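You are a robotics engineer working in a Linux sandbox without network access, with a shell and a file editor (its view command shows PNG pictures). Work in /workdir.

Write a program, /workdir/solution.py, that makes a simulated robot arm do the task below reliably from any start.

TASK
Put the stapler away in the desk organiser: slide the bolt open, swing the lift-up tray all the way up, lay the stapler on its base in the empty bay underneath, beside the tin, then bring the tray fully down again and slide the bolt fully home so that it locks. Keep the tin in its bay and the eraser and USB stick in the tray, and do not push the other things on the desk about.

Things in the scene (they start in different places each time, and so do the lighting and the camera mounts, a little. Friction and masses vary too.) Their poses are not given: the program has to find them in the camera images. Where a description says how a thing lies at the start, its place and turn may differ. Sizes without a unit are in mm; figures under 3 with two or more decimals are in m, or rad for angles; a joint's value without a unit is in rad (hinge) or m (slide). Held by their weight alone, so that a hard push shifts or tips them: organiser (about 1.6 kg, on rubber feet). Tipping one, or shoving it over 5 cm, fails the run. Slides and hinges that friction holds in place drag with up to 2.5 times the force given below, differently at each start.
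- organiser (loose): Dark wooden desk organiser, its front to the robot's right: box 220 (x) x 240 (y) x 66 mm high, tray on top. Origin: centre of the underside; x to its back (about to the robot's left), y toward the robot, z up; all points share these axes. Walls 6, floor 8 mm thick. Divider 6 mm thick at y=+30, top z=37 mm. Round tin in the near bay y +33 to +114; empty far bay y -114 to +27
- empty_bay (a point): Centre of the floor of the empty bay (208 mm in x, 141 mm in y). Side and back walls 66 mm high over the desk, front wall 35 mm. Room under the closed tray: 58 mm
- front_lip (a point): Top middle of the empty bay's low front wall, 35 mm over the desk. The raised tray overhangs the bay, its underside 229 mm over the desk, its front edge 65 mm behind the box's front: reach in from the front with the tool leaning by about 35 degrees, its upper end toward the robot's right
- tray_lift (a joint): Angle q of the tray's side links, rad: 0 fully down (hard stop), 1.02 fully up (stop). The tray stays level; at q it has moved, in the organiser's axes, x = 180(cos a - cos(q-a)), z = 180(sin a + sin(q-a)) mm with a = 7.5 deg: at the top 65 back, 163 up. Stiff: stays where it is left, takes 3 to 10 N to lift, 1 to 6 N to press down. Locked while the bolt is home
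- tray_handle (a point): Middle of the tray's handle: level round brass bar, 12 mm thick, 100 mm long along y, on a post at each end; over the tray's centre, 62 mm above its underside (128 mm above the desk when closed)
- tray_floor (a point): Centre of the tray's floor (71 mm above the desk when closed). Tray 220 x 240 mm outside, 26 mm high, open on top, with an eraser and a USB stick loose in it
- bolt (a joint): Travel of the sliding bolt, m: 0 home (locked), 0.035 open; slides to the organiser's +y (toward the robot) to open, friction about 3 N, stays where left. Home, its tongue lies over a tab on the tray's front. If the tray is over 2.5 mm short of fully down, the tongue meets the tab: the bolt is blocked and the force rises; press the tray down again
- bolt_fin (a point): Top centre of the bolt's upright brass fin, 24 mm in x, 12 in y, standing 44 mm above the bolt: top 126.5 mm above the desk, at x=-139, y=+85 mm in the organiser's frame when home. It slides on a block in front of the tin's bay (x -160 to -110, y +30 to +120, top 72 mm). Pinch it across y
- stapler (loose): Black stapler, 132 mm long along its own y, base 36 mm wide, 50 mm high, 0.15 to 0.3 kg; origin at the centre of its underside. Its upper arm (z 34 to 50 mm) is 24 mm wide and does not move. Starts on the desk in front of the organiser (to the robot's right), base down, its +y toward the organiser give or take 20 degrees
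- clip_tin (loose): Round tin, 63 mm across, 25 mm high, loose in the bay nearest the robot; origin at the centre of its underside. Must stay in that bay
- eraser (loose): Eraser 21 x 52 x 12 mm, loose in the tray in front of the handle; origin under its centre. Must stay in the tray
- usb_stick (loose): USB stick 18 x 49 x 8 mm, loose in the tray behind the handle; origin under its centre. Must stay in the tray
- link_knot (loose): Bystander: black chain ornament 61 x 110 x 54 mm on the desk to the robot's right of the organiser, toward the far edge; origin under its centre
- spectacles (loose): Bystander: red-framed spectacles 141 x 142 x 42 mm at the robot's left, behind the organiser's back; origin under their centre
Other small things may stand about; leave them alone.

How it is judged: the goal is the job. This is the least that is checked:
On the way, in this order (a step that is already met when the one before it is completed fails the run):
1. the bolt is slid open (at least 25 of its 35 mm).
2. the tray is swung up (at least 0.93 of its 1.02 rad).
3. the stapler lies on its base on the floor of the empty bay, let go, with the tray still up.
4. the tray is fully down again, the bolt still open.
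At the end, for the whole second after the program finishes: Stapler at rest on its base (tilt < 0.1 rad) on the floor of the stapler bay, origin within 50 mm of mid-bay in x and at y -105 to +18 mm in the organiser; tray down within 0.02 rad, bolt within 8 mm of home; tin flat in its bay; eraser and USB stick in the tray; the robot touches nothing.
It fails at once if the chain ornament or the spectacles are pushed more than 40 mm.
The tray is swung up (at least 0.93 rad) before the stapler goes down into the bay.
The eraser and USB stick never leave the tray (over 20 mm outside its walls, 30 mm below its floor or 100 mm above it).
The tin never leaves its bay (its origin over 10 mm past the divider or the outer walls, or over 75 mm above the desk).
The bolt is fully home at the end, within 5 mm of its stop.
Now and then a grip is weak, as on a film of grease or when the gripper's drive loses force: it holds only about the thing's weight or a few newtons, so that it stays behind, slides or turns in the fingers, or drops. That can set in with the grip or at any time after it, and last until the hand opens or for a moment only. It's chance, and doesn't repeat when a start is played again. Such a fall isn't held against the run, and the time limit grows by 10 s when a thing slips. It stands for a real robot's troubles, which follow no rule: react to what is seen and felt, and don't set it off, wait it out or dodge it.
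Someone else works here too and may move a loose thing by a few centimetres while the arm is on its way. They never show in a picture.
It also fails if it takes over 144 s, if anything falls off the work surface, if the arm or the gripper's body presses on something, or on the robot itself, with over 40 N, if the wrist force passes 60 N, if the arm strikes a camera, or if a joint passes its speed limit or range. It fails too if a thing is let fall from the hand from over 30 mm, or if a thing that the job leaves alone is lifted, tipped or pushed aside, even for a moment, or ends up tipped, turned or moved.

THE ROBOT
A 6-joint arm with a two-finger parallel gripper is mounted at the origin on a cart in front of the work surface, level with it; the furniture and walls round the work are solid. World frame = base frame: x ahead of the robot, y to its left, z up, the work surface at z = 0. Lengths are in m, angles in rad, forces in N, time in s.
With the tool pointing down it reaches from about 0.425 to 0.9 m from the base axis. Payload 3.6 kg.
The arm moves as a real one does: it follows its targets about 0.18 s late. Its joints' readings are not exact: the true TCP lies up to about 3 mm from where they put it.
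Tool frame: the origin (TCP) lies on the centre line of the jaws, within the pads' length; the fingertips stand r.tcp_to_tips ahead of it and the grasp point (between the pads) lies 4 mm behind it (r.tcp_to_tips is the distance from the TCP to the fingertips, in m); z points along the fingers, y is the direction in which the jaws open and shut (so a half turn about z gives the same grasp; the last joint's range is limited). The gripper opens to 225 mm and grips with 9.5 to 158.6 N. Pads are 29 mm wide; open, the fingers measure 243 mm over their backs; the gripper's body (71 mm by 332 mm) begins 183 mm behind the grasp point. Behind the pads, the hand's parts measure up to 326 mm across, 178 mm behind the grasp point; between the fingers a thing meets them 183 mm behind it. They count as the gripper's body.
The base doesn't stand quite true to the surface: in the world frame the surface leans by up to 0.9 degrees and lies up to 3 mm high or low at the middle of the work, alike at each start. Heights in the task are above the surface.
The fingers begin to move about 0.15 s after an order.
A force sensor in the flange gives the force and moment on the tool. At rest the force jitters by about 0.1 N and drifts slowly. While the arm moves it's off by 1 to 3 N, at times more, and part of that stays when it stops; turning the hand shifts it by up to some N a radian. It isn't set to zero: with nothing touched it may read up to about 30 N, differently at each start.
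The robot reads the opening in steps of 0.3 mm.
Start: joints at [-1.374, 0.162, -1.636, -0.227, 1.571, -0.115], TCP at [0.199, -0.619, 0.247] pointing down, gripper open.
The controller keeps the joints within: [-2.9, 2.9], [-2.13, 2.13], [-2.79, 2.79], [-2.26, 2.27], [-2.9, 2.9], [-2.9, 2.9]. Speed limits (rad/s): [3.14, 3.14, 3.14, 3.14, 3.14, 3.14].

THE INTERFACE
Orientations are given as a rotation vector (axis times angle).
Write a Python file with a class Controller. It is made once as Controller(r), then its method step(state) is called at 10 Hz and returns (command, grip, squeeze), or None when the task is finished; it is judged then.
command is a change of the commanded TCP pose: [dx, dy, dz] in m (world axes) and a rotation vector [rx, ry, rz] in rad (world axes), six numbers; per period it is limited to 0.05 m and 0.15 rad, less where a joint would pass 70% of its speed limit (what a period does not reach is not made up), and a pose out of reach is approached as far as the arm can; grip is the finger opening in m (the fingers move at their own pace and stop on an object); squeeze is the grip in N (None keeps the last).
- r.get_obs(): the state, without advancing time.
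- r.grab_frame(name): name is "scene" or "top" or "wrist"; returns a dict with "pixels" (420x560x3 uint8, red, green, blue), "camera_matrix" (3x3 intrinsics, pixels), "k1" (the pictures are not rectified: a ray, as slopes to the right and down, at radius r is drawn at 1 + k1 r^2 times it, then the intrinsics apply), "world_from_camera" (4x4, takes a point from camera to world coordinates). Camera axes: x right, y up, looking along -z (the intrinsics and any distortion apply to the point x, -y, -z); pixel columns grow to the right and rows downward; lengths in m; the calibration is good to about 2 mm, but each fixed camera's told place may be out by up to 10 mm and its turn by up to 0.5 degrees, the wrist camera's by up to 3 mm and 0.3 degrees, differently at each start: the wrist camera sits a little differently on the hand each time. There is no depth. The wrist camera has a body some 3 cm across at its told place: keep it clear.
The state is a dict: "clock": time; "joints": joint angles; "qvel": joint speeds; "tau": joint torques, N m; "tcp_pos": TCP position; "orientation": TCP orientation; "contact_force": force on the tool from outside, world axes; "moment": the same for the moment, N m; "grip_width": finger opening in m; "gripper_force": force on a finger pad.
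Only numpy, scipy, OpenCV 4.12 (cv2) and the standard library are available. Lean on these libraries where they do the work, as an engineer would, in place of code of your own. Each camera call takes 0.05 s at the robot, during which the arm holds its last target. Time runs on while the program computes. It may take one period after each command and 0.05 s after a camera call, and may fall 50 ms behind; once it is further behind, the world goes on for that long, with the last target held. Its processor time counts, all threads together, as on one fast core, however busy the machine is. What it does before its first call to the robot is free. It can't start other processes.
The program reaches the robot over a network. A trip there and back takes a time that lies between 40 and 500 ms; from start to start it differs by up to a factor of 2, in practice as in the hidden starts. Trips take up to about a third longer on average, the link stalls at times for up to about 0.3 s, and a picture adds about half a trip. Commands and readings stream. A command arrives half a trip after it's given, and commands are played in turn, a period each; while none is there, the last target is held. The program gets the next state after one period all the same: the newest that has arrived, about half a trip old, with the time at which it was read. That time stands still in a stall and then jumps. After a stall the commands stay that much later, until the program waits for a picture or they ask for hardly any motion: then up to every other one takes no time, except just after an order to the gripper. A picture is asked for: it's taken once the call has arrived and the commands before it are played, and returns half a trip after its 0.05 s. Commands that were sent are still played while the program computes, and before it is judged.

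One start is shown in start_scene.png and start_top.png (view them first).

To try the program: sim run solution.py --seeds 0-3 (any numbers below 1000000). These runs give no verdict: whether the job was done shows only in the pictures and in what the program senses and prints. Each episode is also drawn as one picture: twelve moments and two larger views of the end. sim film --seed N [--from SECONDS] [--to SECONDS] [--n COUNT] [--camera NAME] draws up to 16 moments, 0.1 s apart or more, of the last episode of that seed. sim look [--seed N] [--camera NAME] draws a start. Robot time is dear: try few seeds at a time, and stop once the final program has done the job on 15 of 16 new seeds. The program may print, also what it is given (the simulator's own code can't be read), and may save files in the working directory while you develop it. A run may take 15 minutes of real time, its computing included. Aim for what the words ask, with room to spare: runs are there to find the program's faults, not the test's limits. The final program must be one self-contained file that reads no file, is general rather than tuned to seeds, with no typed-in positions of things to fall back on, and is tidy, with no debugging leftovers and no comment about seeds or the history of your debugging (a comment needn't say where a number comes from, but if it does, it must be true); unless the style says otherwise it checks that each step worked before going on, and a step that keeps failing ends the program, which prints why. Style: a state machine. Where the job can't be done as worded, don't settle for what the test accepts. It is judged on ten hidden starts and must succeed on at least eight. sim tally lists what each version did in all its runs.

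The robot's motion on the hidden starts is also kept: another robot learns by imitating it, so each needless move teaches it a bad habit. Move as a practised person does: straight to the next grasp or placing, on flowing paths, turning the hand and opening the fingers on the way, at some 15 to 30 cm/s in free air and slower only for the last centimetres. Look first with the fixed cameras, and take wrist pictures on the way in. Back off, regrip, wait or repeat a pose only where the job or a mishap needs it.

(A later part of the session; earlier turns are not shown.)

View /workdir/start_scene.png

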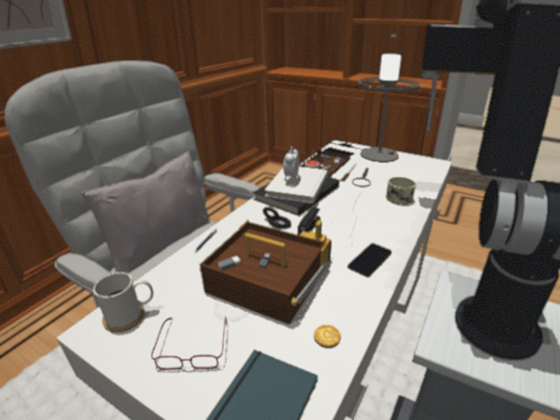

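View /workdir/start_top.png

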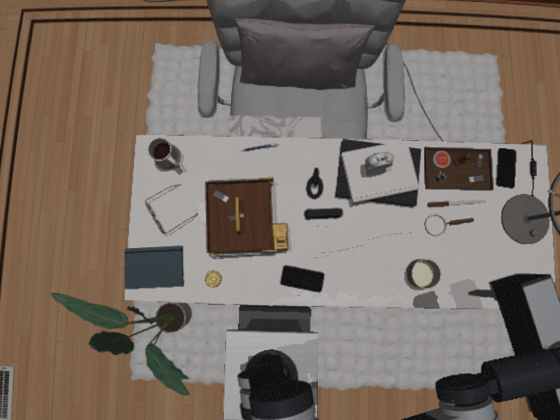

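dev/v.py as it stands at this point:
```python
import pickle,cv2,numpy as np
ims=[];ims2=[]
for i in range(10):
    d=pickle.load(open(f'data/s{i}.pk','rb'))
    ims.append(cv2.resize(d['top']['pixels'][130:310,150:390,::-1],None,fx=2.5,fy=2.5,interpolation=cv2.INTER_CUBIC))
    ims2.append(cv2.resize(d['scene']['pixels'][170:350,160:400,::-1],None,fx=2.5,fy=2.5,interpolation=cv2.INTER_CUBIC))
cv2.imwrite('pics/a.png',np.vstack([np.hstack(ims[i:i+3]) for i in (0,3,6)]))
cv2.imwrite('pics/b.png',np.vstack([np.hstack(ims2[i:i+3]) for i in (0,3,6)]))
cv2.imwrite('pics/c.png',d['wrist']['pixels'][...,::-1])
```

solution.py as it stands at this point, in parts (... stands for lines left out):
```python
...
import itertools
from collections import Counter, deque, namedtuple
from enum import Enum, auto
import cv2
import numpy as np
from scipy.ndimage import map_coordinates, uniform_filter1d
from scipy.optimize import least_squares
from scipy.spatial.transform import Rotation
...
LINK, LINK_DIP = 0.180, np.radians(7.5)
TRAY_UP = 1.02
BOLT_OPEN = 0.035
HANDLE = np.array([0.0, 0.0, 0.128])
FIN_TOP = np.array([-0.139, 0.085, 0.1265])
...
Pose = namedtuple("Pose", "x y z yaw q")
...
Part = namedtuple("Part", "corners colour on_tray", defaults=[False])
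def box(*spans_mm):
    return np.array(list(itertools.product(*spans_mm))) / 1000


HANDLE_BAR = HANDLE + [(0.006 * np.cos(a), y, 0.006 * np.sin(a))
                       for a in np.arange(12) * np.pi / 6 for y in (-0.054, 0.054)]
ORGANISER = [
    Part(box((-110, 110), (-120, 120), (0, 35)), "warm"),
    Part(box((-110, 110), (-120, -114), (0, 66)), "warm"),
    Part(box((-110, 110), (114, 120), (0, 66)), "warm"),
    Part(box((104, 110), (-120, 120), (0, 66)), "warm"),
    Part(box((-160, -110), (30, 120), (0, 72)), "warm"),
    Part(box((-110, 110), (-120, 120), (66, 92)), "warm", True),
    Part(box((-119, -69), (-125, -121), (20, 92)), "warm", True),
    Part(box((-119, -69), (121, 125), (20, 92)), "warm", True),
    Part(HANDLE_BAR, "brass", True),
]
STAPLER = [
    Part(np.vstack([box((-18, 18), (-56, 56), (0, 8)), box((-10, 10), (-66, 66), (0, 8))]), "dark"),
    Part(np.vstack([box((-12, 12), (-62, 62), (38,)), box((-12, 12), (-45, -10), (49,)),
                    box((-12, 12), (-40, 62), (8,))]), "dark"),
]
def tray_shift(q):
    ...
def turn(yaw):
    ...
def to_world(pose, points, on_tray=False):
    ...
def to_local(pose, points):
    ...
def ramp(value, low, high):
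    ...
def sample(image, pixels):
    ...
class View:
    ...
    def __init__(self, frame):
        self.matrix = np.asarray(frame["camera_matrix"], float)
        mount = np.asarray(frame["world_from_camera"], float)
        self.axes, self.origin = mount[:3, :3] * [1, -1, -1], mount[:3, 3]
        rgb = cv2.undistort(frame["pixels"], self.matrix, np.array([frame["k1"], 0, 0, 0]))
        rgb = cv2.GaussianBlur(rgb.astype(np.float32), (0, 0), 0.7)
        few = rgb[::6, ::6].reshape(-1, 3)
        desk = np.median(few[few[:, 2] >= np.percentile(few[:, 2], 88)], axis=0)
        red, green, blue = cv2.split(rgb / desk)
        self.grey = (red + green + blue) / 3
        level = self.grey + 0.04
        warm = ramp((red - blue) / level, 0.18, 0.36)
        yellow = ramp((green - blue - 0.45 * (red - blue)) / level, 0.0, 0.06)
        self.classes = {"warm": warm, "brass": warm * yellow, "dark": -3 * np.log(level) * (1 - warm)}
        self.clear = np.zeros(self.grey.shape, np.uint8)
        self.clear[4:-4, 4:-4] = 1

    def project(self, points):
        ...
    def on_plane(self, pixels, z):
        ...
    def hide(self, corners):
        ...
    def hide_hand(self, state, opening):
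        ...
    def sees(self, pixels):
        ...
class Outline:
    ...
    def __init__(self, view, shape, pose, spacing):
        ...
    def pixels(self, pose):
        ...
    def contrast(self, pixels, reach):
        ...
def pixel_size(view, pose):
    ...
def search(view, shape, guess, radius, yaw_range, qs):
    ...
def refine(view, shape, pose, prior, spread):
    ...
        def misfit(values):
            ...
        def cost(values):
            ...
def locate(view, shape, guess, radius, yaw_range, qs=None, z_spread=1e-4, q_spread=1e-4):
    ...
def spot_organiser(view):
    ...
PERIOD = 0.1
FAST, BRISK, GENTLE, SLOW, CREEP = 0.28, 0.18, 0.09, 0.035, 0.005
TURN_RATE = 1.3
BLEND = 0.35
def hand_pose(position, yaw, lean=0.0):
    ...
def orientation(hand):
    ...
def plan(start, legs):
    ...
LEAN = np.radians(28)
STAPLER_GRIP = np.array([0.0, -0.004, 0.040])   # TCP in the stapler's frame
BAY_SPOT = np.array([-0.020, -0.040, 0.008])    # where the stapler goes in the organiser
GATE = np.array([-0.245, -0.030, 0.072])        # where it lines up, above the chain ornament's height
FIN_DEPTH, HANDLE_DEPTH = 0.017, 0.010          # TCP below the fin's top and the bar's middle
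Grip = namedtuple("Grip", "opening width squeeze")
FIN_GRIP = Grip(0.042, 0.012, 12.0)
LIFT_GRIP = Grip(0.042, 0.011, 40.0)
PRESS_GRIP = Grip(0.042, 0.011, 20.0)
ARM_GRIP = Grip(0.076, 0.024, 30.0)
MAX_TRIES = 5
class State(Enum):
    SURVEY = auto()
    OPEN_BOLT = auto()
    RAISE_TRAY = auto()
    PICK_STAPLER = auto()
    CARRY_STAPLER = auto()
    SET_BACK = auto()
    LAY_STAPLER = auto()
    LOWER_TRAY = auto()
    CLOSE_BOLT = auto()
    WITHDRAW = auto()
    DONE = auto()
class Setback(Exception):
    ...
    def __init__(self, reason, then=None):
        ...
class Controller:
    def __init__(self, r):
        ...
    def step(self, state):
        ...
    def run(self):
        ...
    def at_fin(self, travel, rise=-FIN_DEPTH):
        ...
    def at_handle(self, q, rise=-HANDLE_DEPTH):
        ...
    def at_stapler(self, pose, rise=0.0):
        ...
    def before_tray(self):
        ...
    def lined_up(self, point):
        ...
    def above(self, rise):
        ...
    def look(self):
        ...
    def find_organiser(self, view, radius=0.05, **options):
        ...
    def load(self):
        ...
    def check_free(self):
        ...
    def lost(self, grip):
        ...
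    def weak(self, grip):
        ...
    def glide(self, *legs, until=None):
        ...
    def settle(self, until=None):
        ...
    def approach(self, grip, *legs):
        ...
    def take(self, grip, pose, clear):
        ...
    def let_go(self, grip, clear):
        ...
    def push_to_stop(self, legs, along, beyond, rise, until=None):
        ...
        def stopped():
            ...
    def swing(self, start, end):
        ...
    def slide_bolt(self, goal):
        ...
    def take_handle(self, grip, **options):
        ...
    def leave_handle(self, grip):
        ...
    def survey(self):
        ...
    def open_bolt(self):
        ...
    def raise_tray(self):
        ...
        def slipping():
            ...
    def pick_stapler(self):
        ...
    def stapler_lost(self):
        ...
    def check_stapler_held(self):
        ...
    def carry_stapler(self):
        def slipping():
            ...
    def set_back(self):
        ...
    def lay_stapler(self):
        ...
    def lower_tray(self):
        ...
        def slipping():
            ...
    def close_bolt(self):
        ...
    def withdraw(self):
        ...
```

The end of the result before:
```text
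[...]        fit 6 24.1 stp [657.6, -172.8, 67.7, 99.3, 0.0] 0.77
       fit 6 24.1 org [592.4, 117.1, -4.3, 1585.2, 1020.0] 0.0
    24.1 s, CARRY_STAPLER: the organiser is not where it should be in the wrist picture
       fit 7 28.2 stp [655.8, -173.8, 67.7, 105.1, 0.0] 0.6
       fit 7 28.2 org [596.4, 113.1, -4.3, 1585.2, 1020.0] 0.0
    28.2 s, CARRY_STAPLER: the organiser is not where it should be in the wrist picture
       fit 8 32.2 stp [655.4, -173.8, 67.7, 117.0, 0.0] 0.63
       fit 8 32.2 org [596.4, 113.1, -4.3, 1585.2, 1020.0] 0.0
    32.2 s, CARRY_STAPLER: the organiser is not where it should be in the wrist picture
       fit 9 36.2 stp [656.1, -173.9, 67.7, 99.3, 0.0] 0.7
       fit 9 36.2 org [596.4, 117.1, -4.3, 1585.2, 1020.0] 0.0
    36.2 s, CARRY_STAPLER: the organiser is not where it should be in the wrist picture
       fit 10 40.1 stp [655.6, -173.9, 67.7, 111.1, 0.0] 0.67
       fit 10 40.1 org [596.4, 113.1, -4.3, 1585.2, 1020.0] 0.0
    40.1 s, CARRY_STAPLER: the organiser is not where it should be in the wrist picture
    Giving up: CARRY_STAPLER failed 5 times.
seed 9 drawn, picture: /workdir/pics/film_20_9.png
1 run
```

```bash
cd /workdir; python3 -c "
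exec(open('dev/an.py').read()); sheet(9,idx=[1,2,3,6],scale=1.6,n=2); sheet(4,idx=[1,6,7,8],scale=1.6,n=2,out='pics/b.png'); trace(4,22,28)"
```

View /workdir/pics/a.png

View /workdir/pics/b.png

```text
22.07 [ 525.2 -324.7   32. ] [ 525.2 -324.9   40.2] [-15.4  -1.5  -4.9] [-1.93  0.04  0.34] 0.0 75.9 0.0
22.18 [ 525.2 -324.7   32. ] [ 525.2 -324.9   35.8] [-15.1  -1.3  -5.7] [-1.93  0.05  0.33] 0.0 75.9 0.0
22.28 [ 525.2 -324.7   32. ] [ 525.3 -324.9   33.6] [-15.1  -1.3  -5.7] [-1.91  0.05  0.31] 0.0 75.9 0.0
22.38 [ 525.2 -324.7   32. ] [ 525.3 -325.    32.9] [-14.6  -1.2  -4.6] [-1.84  0.05  0.3 ] 0.0 69.5 0.0
22.48 [ 525.2 -324.7   32. ] [ 525.3 -325.1   32.7] [-15.3  -0.9  -4.7] [-1.85  0.07  0.31] 0.0 58.2 0.0
22.57 [ 525.2 -324.7   32. ] [ 525.3 -325.    32.6] [-15.2  -1.1  -4.5] [-1.86  0.05  0.31] 0.0 44.6 0.0
22.68 [ 525.2 -324.7   32. ] [ 525.3 -325.    32.6] [-15.2  -1.2  -4.6] [-1.85  0.06  0.32] 0.0 30.2 0.0
22.77 [ 525.2 -324.7   32. ] [ 525.3 -325.    32.6] [-15.7  -1.4  -3.1] [-1.67  0.07  0.37] 0.0 23.8 30.0
22.88 [ 525.2 -324.7   34.5] [ 525.3 -325.    32.6] [-15.5  -1.7  -3.2] [-1.71  0.09  0.35] 0.0 23.8 30.0
22.98 [ 525.2 -324.7   37.1] [ 525.3 -325.    32.6] [-15.1  -1.7  -5. ] [-1.93 -0.06  0.27] 0.0 24.1 5.6
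23.07 [ 525.2 -324.7   43.1] [ 525.3 -325.    32.6] [-15.6  -1.4  -5. ] [-1.91 -0.01  0.32] 0.0 24.1 3.6
23.18 [ 525.2 -324.7   49.3] [ 525.3 -325.    32.6] [-15.4  -1.4  -5. ] [-1.92 -0.02  0.28] 0.0 24.1 3.5
23.28 [ 525.2 -324.7   54.7] [ 525.3 -325.    32.6] [-15.3  -1.4  -4.7] [-1.91 -0.02  0.32] 0.0 24.1 3.5
23.38 [ 525.2 -324.7   56. ] [ 525.3 -325.    32.6] [-15.4  -1.5  -5. ] [-1.93  0.    0.3 ] 0.0 24.1 3.5
23.48 [ 525.2 -324.7   56. ] [ 525.3 -325.    32.6] [-15.3  -1.3  -4.5] [-1.89 -0.1   0.27] 0.0 23.8 12.1
23.58 [ 525.2 -324.7   56. ] [ 525.3 -325.    32.6] [-15.2  -1.7  -4.4] [-1.87 -0.08  0.25] 0.0 23.8 12.0
23.68 [ 525.2 -324.7   56. ] [ 523.8 -323.3   32.6] [-14.4  -2.7  -3.5] [-2.14 -0.21  0.24] 0.0 23.8 12.0
23.78 [ 525.2 -324.7   56. ] [ 521.8 -321.6   35.7] [-15.8  -1.3  -9.2] [-2.26  0.08  0.39] 0.0 23.8 12.0
23.88 [ 525.2 -324.7   56. ] [ 523.  -322.9   43.3] [-14.9  -1.7  -6.2] [-2.22 -0.02  0.33] 0.0 23.8 12.0
23.98 [ 525.2 -324.7   56. ] [ 524.2 -324.2   50.2] [-15.6  -2.   -6.5] [-2.17 -0.02  0.31] 0.0 23.8 12.0
24.07 [ 525.2 -324.7   56. ] [ 524.6 -324.7   53.7] [-15.   -1.5  -6.1] [-2.17 -0.02  0.33] 0.0 23.8 12.0
24.18 [ 525.2 -324.7   56. ] [ 524.8 -324.9   55.3] [-15.4  -1.3  -6.9] [-2.17  0.02  0.32] 0.0 23.8 12.0
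24.27 [ 525.2 -324.7   55.5] [ 524.8 -324.9   55.8] [-15.6  -1.6  -7. ] [-2.19  0.02  0.32] 0.0 23.8 12.0
24.38 [ 525.2 -324.7   54. ] [ 524.9 -325.    56.1] [-15.5  -1.6  -7.3] [-2.19 -0.    0.33] 0.0 23.8 12.0
24.48 [ 525.2 -324.7   51.5] [ 524.9 -325.1   56.3] [-15.3  -1.4  -7.4] [-2.21 -0.    0.33] 0.0 23.8 12.0
24.57 [ 525.2 -324.7   48.1] [ 524.9 -325.1   56.3] [-15.8  -1.3  -7.4] [-2.2   0.01  0.31] 0.0 23.8 12.0
24.68 [ 525.2 -324.7   44.6] [ 525.  -325.1   56.4] [-15.4  -1.3  -7.4] [-2.2   0.01  0.3 ] 0.0 23.8 12.0
24.78 [ 525.2 -324.7   41.1] [ 525.  -325.1   56.4] [-15.6  -1.5  -7.4] [-2.19 -0.    0.32] 0.0 23.8 12.0
24.87 [ 525.2 -324.7   37.8] [ 525.  -325.1   56.4] [-15.5  -1.5  -7.5] [-2.2  -0.01  0.31] 0.0 23.8 12.0
24.98 [ 525.2 -324.7   35.6] [ 525.  -325.1   56.4] [-15.5  -1.4  -7.4] [-2.2   0.    0.33] 0.0 23.8 12.0
25.07 [ 525.2 -324.7   34.3] [ 525.  -325.1   56.4] [-15.4  -1.5  -7.3] [-2.2  -0.    0.33] 0.0 23.8 12.0
25.18 [ 525.2 -324.7   34. ] [ 526.4 -326.7   56.7] [-15.7  -0.8  -7.7] [-2.17  0.05  0.32] 0.0 23.8 12.0
25.28 [ 525.2 -324.7   34. ] [ 527.7 -328.1   55.2] [-14.8  -1.1  -5.6] [-2.12 -0.01  0.31] 0.076 23.8 12.0
25.38 [ 525.2 -324.7   36.5] [ 526.6 -327.    49.9] [-15.6  -1.3  -6.9] [-2.16  0.03  0.33] 0.076 23.8 12.0
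26.26 [ 525.2 -324.7   44.2] [ 525.3 -325.    34.6] [-15.6  -1.6  -5. ] [-1.9   0.06  0.34] 0.076 65.4 0.0
26.34 [ 525.2 -324.7   57.1] [ 525.3 -325.    34.5] [-15.3  -1.2  -4.8] [-1.89  0.04  0.33] 0.076 74.0 0.0
26.46 [ 525.2 -324.7   74.2] [ 525.3 -325.    34.5] [-15.6  -1.4  -4.9] [-1.89  0.05  0.33] 0.076 75.9 0.0
26.55 [ 525.2 -324.7   87. ] [ 525.2 -325.    34.5] [-15.5  -1.4  -4.8] [-1.91  0.07  0.33] 0.076 75.9 0.0
26.66 [ 525.2 -324.7   94.7] [ 525.2 -325.    34.5] [-15.3  -1.3  -5. ] [-1.89  0.05  0.32] 0.076 75.9 0.0
26.76 [ 525.2 -324.7   97. ] [ 525.3 -325.    34.5] [-15.4  -1.4  -5. ] [-1.91  0.04  0.32] 0.076 75.9 0.0
26.86 [ 525.1 -324.7   94.4] [ 524.7 -324.3   34.4] [-13.7  -3.   -3.2] [-2.02 -0.13  0.25] 0.076 75.9 0.0
27.70 [ 524.9 -324.6   87.2] [ 525.  -324.7   96.8] [-15.6  -1.3  -5.4] [-1.91  0.06  0.32] 0.076 75.9 0.0
27.81 [ 524.7 -324.6   77.2] [ 525.1 -324.8   97.1] [-15.6  -1.5  -5.6] [-1.91  0.05  0.31] 0.076 75.9 0.0
27.91 [ 524.5 -324.5   65.2] [ 525.2 -324.9   97.3] [-15.4  -1.4  -5.6] [-1.92  0.04  0.33] 0.076 75.9 0.0
28.00 [ 524.4 -324.5   55.2] [ 525.2 -324.9   97.4] [-15.6  -1.5  -5.5] [-1.9   0.05  0.34] 0.076 75.9 0.0
```

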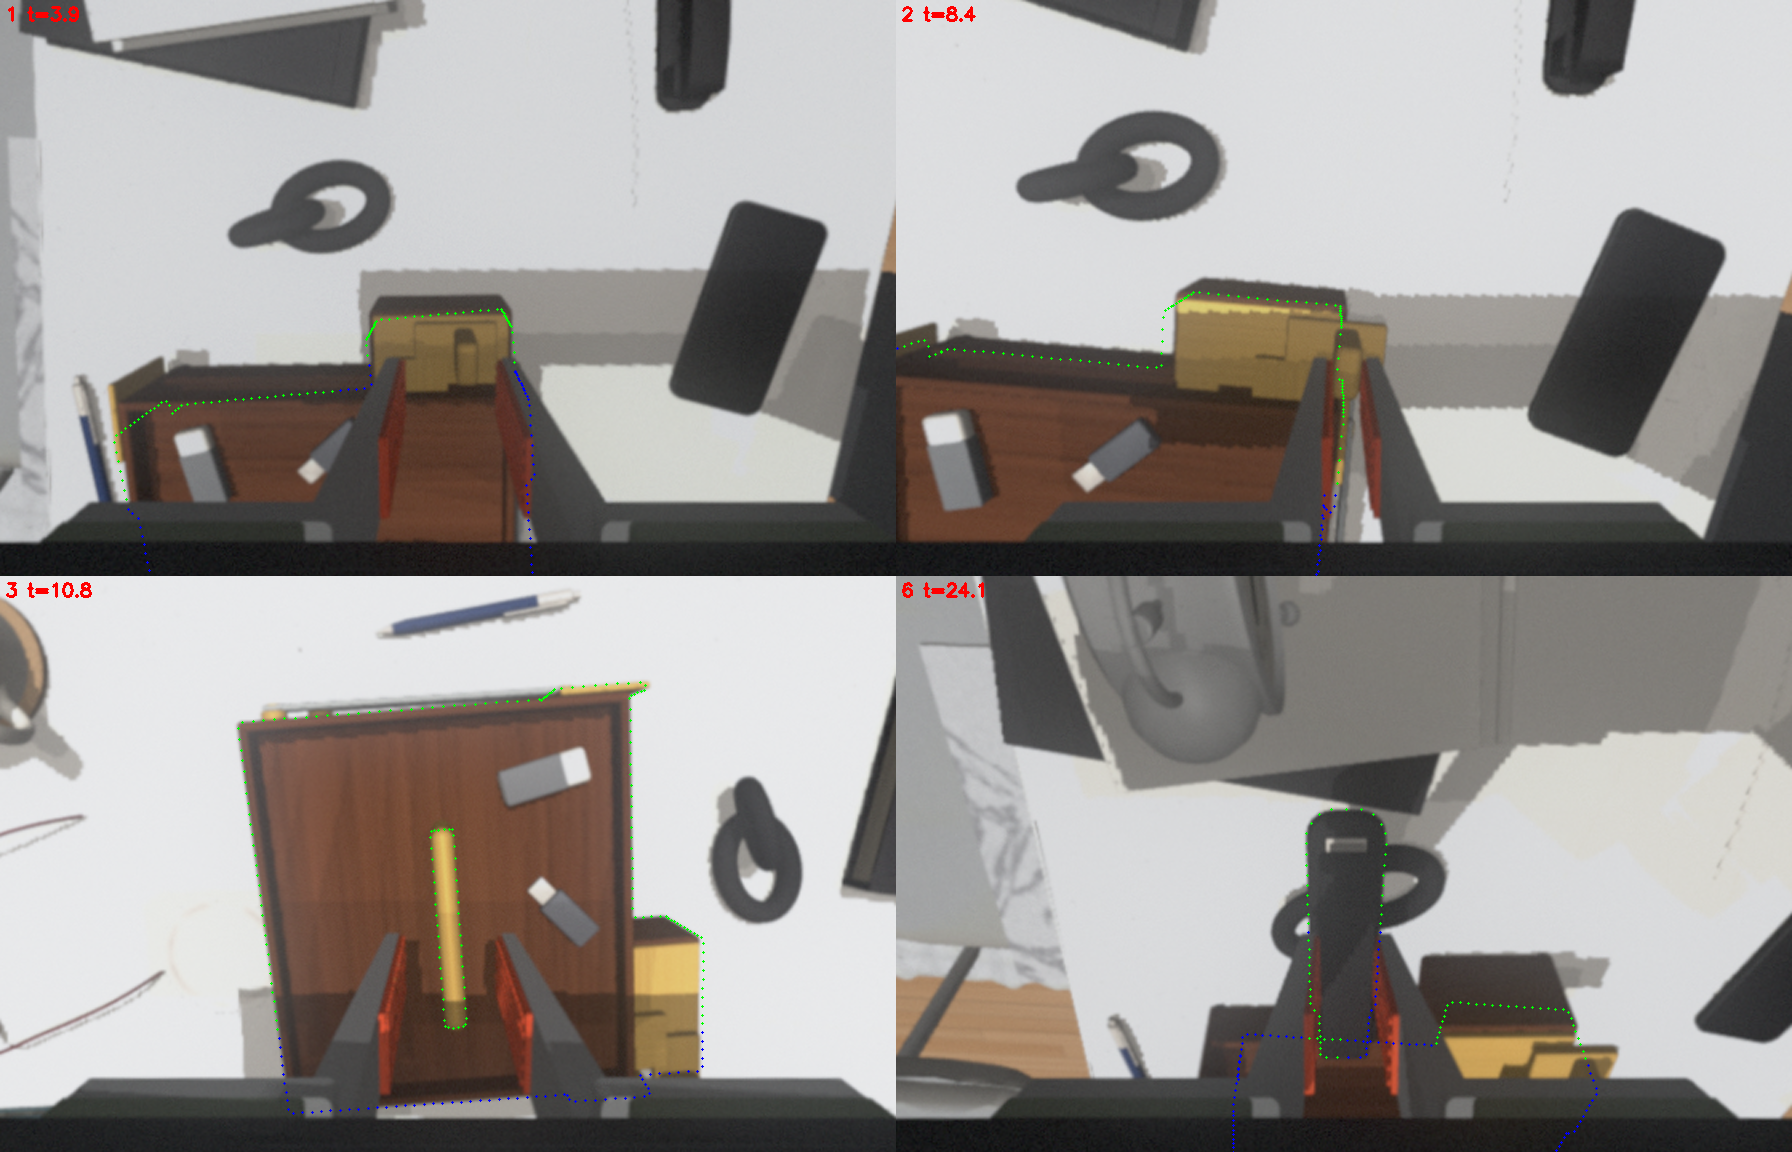

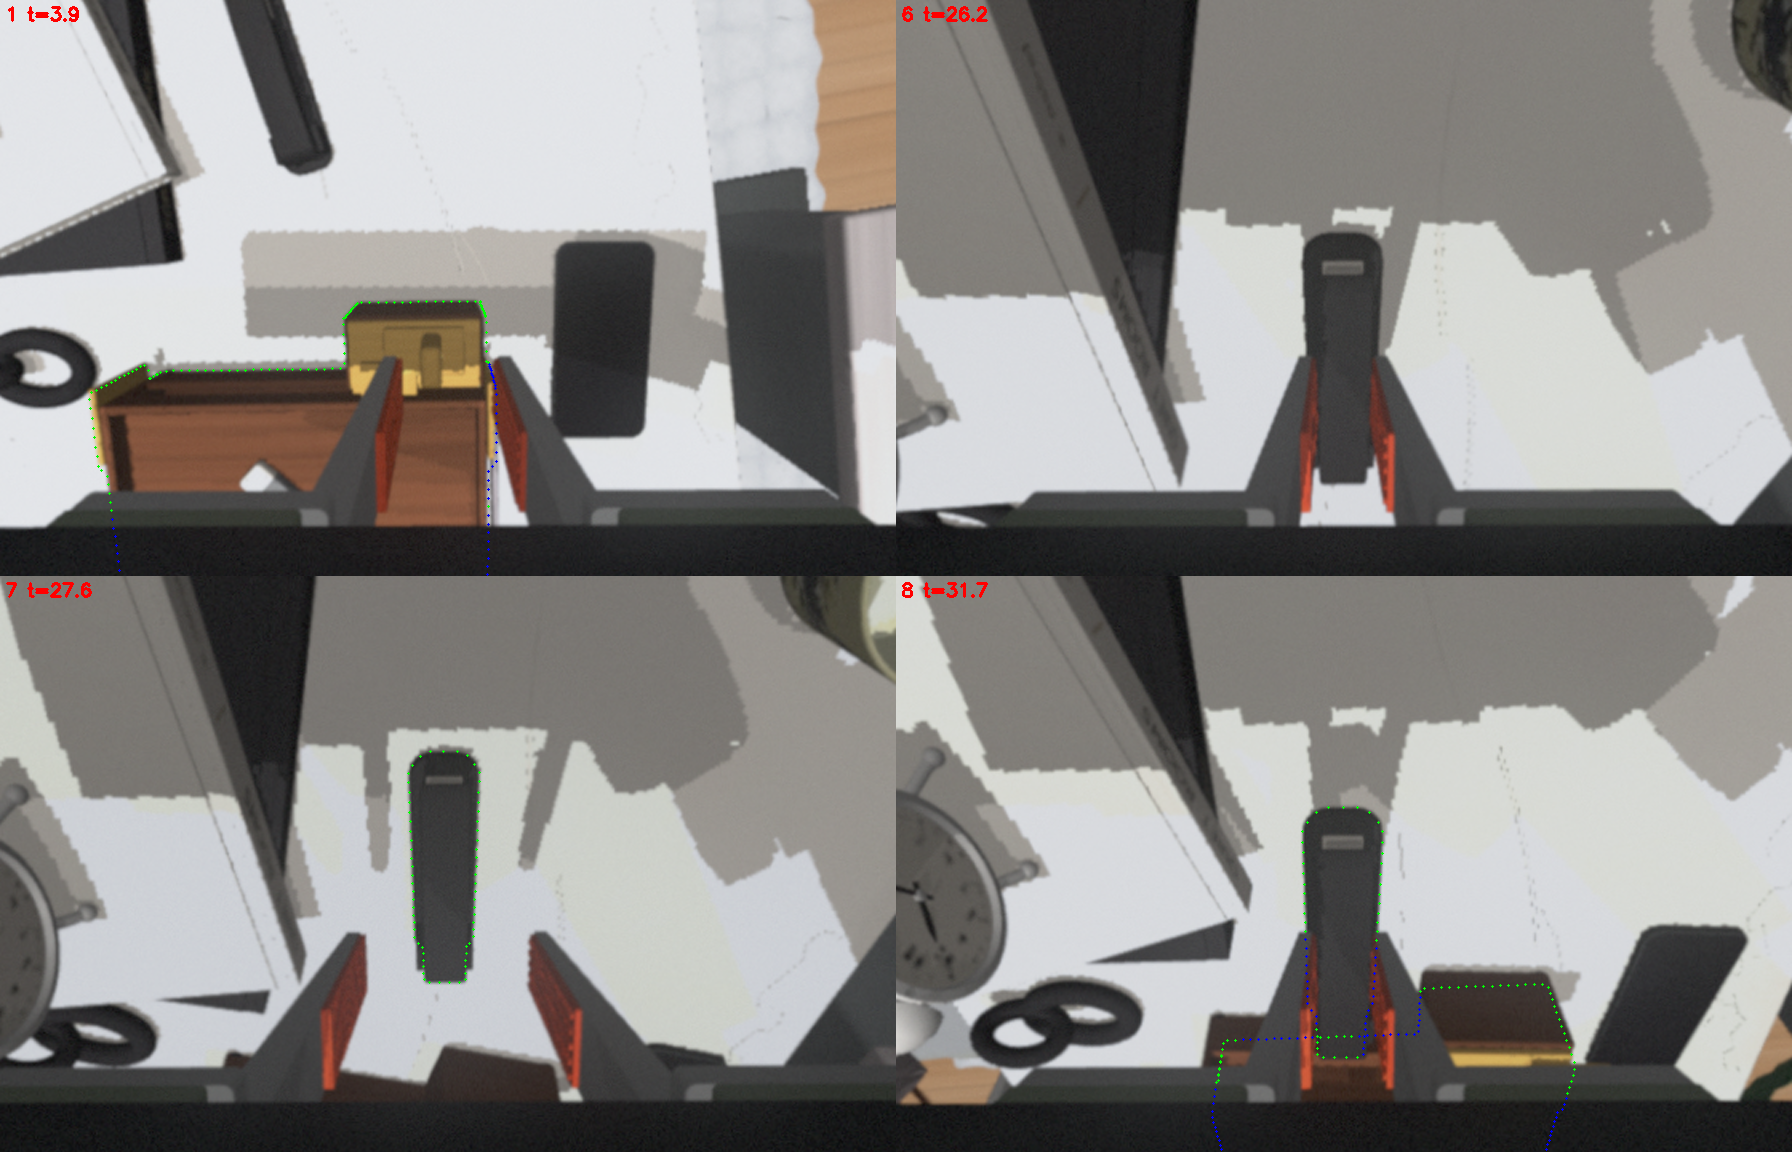

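```bash
cd /workdir; python3 - <<'E'
s=open('dev/p1.py').read()
s=s.replace('''self.classes = {"warm": warm, "brass": warm * yellow, "dark": -3 * np.log(level) * (1 - warm)}''','''self.classes = {"warm": warm,
                        "wood": np.maximum(warm, ramp(self.grey, 0.42, 0.30)),  # dull in the shade
                        "brass": warm * yellow,
                        "dark": -3 * np.log(level) * (1 - warm)}''')
s=s.replace('), "warm")','), "wood")').replace('), "warm", True)','), "wood", True)')
open('dev/p1.py','w').write(s)
E
cat dev/p1.py dev/p2.py > solution.py
cat > dev/t4.py <<'E'
exec(open('dev/an.py').read())
rng=np.random.default_rng(0)
for s in map(int,sys.argv[1:]):
    D=load(s); base=[Pose(*f[5]) for f in D['fits'] if f[1]=='o' and f[0]==3][0]
    for f in D['fits']:
        if f[1]!='o': continue
        p=D['pics'][f[0]]; v=view(p); q=f[5][4]
        if p[3]>.02 and p[3]<.03:
            g=[Pose(*h[2]) for h in D['fits'] if h[0]==f[0] and h[1]=='s'][0]; v.hide(to_world(g, box((-22, 22), (-70, 70), (0, 50))))
        res=[]
        for k in range(5):
            g=base._replace(x=base.x+rng.uniform(-.03,.03),y=base.y+rng.uniform(-.03,.03),yaw=base.yaw+rng.uniform(-.06,.06),q=min(max(q,0),1.02))
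            if p[3]<.02:
                g=g._replace(x=base.x+(g.x-base.x)/4,y=base.y+(g.y-base.y)/4,yaw=base.yaw)
            if 'qs' in f[4]: r=locate(v,ORGANISER,g,.016,.03,qs=np.arange(0,1.03,.03),q_spread=.1)
            else: r=locate(v,ORGANISER,g,.05,.1,**f[4])
            res.append(np.r_[(np.array(r[0])-np.r_[base[:4],0])*1000,r[1]*100])
        res=np.array(res); print(s,f[0],np.median(res,0).round(0),'spread',np.ptp(res,axis=0).round(0))
    F=np.array([l[0]['contact_force'] for l in D['log']]); t=np.array([l[0]['clock'] for l in D['log']]); n=np.linalg.norm(F-F[0],axis=1)
    print('peaks',[(round(t[i],1),(F[i]-F[0]).round().tolist()) for i in range(3,len(n)-3) if n[i]>17 and n[i]==n[max(0,i-12):i+12].max()])
E
OPENBLAS_NUM_THREADS=1 python3 dev/t4.py 2 3 4 5 6 7 8 9; python3 - <<'E'
exec(open('/workdir/dev/an.py').read())
for s,t,p in ((8,18.9,(.386,-.32,0)),(9,18.7,(.412,-.3,0))):
    for st,h,op in load(s)['log']:
        if abs(st['clock']-t)<.06: print(np.linalg.norm(st['tcp_pos']-p))
E
```

```text
2 0 [ 14.   6.   0.  -5.   0. 100.] spread [0. 0. 0. 0. 0. 0.]
2 1 [ 1.  6.  1.  4.  0. 89.] spread [0. 0. 0. 1. 0. 4.]
2 2 [-1.  6.  0.  4.  0. 83.] spread [0. 0. 0. 0. 0. 1.]
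2 3 [ 0. -0.  1.  1.  0. 74.] spread [0. 0. 0. 0. 0. 1.]
2 4 [  -1.   -6.    0.   -3. 1054.   70.] spread [0. 0. 0. 1. 2. 1.]
2 6 [   1.   10.    0.  -14. 1020.   78.] spread [0. 0. 0. 3. 0. 8.]
2 8 [  -0.    0.    0.    1. 1024.   78.] spread [0. 0. 0. 0. 0. 1.]
2 9 [ 0.  2.  0. -2. -6. 78.] spread [ 3.  0.  0. 17.  3.  0.]
2 10 [-0.  8. -0. -2. -0. 76.] spread [0. 0. 0. 0. 0. 3.]
2 11 [-1.  8.  0. -5.  0. 87.] spread [0. 0. 0. 0. 0. 1.]
peaks [(np.float64(7.3), [2.0, -5.0, 21.0]), (np.float64(35.9), [-6.0, -7.0, 16.0]), (np.float64(45.2), [-6.0, -8.0, 23.0])]
3 0 [  1.  -6.   0.  -8.  -0. 100.] spread [0. 0. 0. 0. 0. 0.]
3 1 [-1.  2. -0. -7.  0. 98.] spread [0. 0. 0. 0. 0. 0.]
3 2 [-2.  3.  0.  0.  0. 84.] spread [0. 0. 0. 1. 0. 3.]
3 3 [-0. -0.  1.  1.  0. 79.] spread [ 2.  0.  2. 17.  0.  2.]
3 4 [  -1.   -5.    0.   -4. 1053.   64.] spread [ 1.  7.  0.  4. 63.  4.]
3 6 [  -7.    7.   -0.   27. 1020.   80.] spread [1. 0. 0. 4. 0. 2.]
3 8 [  -1.    3.    0.   -1. 1018.   82.] spread [0. 0. 0. 0. 1. 3.]
3 9 [-1.  3. -0. -4. -5. 76.] spread [ 3.  1.  0. 19.  4.  2.]
3 10 [-3.  6.  0. -5.  0. 77.] spread [0. 0. 0. 1. 0. 4.]
3 11 [-3.  6.  0. -4.  0. 82.] spread [0. 0. 0. 0. 0. 1.]
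peaks [(np.float64(6.8), [4.0, -4.0, 19.0]), (np.float64(33.0), [-9.0, -10.0, 14.0]), (np.float64(43.0), [-12.0, -3.0, 22.0])]
4 0 [ -6.   5.  -0. -22.  -0.  99.] spread [0. 0. 0. 0. 0. 0.]
4 1 [-1.  4. -3.  3. -0. 85.] spread [0. 0. 0. 0. 0. 1.]
4 2 [-3.  4.  0.  2.  0. 85.] spread [0. 0. 0. 0. 0. 1.]
4 3 [ 0.  0. -0. -1.  0. 82.] spread [0. 0. 0. 0. 0. 1.]
4 4 [  -0.   -0.    0.   -5. 1020.   74.] spread [ 1.  3.  0.  2. 16.  7.]
4 8 [  -4.    9.    0.    6. 1020.   83.] spread [0. 0. 0. 1. 0. 2.]
4 9 [  -4.    9.    0.    7. 1020.   82.] spread [0. 0. 0. 1. 0. 3.]
4 10 [  -4.    9.    0.    7. 1020.   80.] spread [0. 0. 0. 0. 0. 3.]
4 11 [  -4.    8.    0.    7. 1020.   82.] spread [0. 0. 0. 0. 0. 3.]
peaks [(np.float64(6.8), [4.0, -4.0, 17.0])]
5 0 [  0.   4.  -0. -14.  -0.  99.] spread [0. 0. 0. 0. 0. 0.]
5 1 [-4.  3. -3.  2. -0. 83.] spread [0. 0. 0. 0. 0. 2.]
5 2 [-5.  3.  0.  2.  0. 84.] spread [0. 0. 0. 0. 0. 1.]
5 3 [-0. -0.  0.  0.  0. 78.] spread [ 3.  0.  2. 18.  0.  2.]
5 4 [  -1.   -2.    0.   -7. 1028.   76.] spread [0. 1. 0. 1. 6. 2.]
5 6 [  -6.    6.    0.   -4. 1020.   83.] spread [0. 0. 0. 1. 0. 0.]
5 8 [  -1.    1.    0.   -5. 1009.   85.] spread [0. 0. 0. 1. 0. 1.]
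5 9 [-1.  0. -0. -7. -8. 79.] spread [0. 0. 0. 0. 0. 0.]
5 10 [-6.  2. -0. -7.  0. 74.] spread [0. 0. 0. 0. 0. 4.]
5 11 [ -7.   2.  -0. -12.   0.  86.] spread [0. 0. 0. 0. 0. 1.]
peaks [(np.float64(6.7), [7.0, 4.0, 19.0]), (np.float64(36.2), [-7.0, 10.0, 12.0]), (np.float64(42.0), [-4.0, -2.0, 26.0])]
6 0 [ 2. -2.  0.  7. -0. 99.] spread [0. 0. 0. 0. 0. 0.]
6 1 [-1.  5. -0.  4.  0. 95.] spread [0. 0. 0. 0. 0. 3.]
6 2 [-2.  5. -0.  3.  0. 85.] spread [0. 0. 0. 0. 0. 1.]
6 3 [-0.  0.  0.  0.  0. 77.] spread [0. 0. 0. 0. 0. 2.]
6 4 [  -0.   -1.    0.   -6. 1023.   74.] spread [0. 1. 0. 1. 7. 1.]
6 6 [  -4.    7.    0.    5. 1019.   79.] spread [0. 0. 0. 1. 0. 1.]
6 8 [  -1.    2.    0.   -4. 1011.   80.] spread [0. 0. 0. 0. 0. 1.]
6 9 [-0.  1. -0. -5. -9. 79.] spread [0. 0. 0. 0. 0. 0.]
6 10 [-3.  5. -0. -3. -0. 74.] spread [0. 0. 0. 0. 0. 5.]
6 11 [-4.  5.  0. -8.  0. 85.] spread [0. 0. 0. 0. 0. 2.]
peaks [(np.float64(6.2), [6.0, -7.0, 16.0]), (np.float64(25.7), [-4.0, -2.0, 17.0]), (np.float64(33.8), [-11.0, 12.0, 13.0]), (np.float64(40.7), [-7.0, -6.0, 25.0])]
7 0 [ 5.  1. -0. -6. -0. 99.] spread [0. 0. 0. 0. 0. 0.]
7 1 [-1.  4. -1.  2.  0. 87.] spread [0. 0. 0. 1. 0. 2.]
7 2 [-2.  4. -0.  3.  0. 76.] spread [0. 0. 0. 0. 0. 0.]
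7 3 [  3.  -0.  -1. -16.   0.  80.] spread [ 3.  0.  1. 17.  0.  4.]
7 4 [   0.    1.    0.   -4. 1018.   76.] spread [0. 0. 0. 0. 2. 3.]
7 6 [  -3.    8.    0.    5. 1016.   86.] spread [0. 0. 0. 1. 0. 1.]
7 8 [  -0.    3.    0.    1. 1009.   90.] spread [0. 0. 0. 0. 0. 1.]
7 9 [ 0.  3. -0. -2. -9. 79.] spread [ 3.  0.  0. 18.  2.  7.]
7 10 [-2.  7. -0. -1. -0. 72.] spread [0. 0. 0. 0. 0. 5.]
7 11 [-2.  7. -0. -1. -0. 82.] spread [0. 0. 0. 0. 0. 2.]
peaks [(np.float64(6.8), [3.0, -6.0, 21.0]), (np.float64(28.5), [-5.0, -4.0, 17.0]), (np.float64(35.0), [-13.0, -9.0, 15.0]), (np.float64(37.2), [-9.0, 13.0, 13.0]), (np.float64(44.7), [-6.0, -6.0, 25.0])]
8 0 [  2.  -4.   0.  -6.  -0. 100.] spread [0. 0. 0. 0. 0. 0.]
8 1 [-1.  4. -2.  1. -0. 85.] spread [0. 0. 0. 0. 0. 6.]
8 2 [-1.  3. -0.  3.  0. 84.] spread [0. 0. 0. 0. 0. 0.]
8 3 [ 0.  0. -0. -1.  0. 79.] spread [ 2.  0.  1. 14.  0.  4.]
8 4 [  -1.    0.    0.  -11. 1020.   71.] spread [0. 1. 0. 0. 4. 5.]
8 6 [  -3.    9.    0.   -8. 1020.   88.] spread [0. 0. 0. 1. 0. 3.]
8 8 [  -2.    3.    0.   -5. 1011.   84.] spread [0. 0. 0. 0. 0. 1.]
8 9 [ -1.   3.  -0.  -8. -10.  77.] spread [0. 0. 0. 0. 0. 0.]
8 10 [-3.  6. -0. -8. -0. 75.] spread [0. 0. 0. 0. 0. 3.]
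8 11 [ -3.   6.  -0. -11.  -0.  84.] spread [0. 0. 0. 0. 0. 2.]
peaks [(np.float64(35.1), [0.0, 13.0, 14.0]), (np.float64(42.1), [-8.0, -5.0, 24.0])]
9 0 [ 13.   7.  -0. -12.  -0.  99.] spread [0. 0. 0. 0. 0. 0.]
9 1 [-3.  4. -1. -4.  0. 97.] spread [0. 0. 0. 1. 0. 1.]
9 2 [-5.  3. -0.  0.  0. 81.] spread [0. 0. 0. 0. 0. 2.]
9 3 [-0.  0. -0. -1.  0. 88.] spread [0. 0. 0. 0. 0. 1.]
9 4 [  -0.   -2.    0.   -7. 1022.   77.] spread [ 0.  4.  0.  3. 53.  2.]
9 6 [  -7.    3.   -0.    9. 1020.   81.] spread [0. 0. 0. 2. 0. 0.]
9 7 [  -7.    3.   -0.    6. 1020.   77.] spread [0. 0. 0. 1. 0. 1.]
9 8 [  -7.    3.   -0.    6. 1020.   76.] spread [0. 0. 0. 2. 0. 3.]
9 9 [  -7.    3.   -0.    6. 1020.   78.] spread [0. 0. 0. 1. 0. 1.]
9 10 [  -7.    3.   -0.    6. 1020.   76.] spread [0. 0. 0. 1. 0. 2.]
peaks [(np.float64(7.5), [2.0, 6.0, 21.0])]
0.19118541301171613
0.20922960903124335
```

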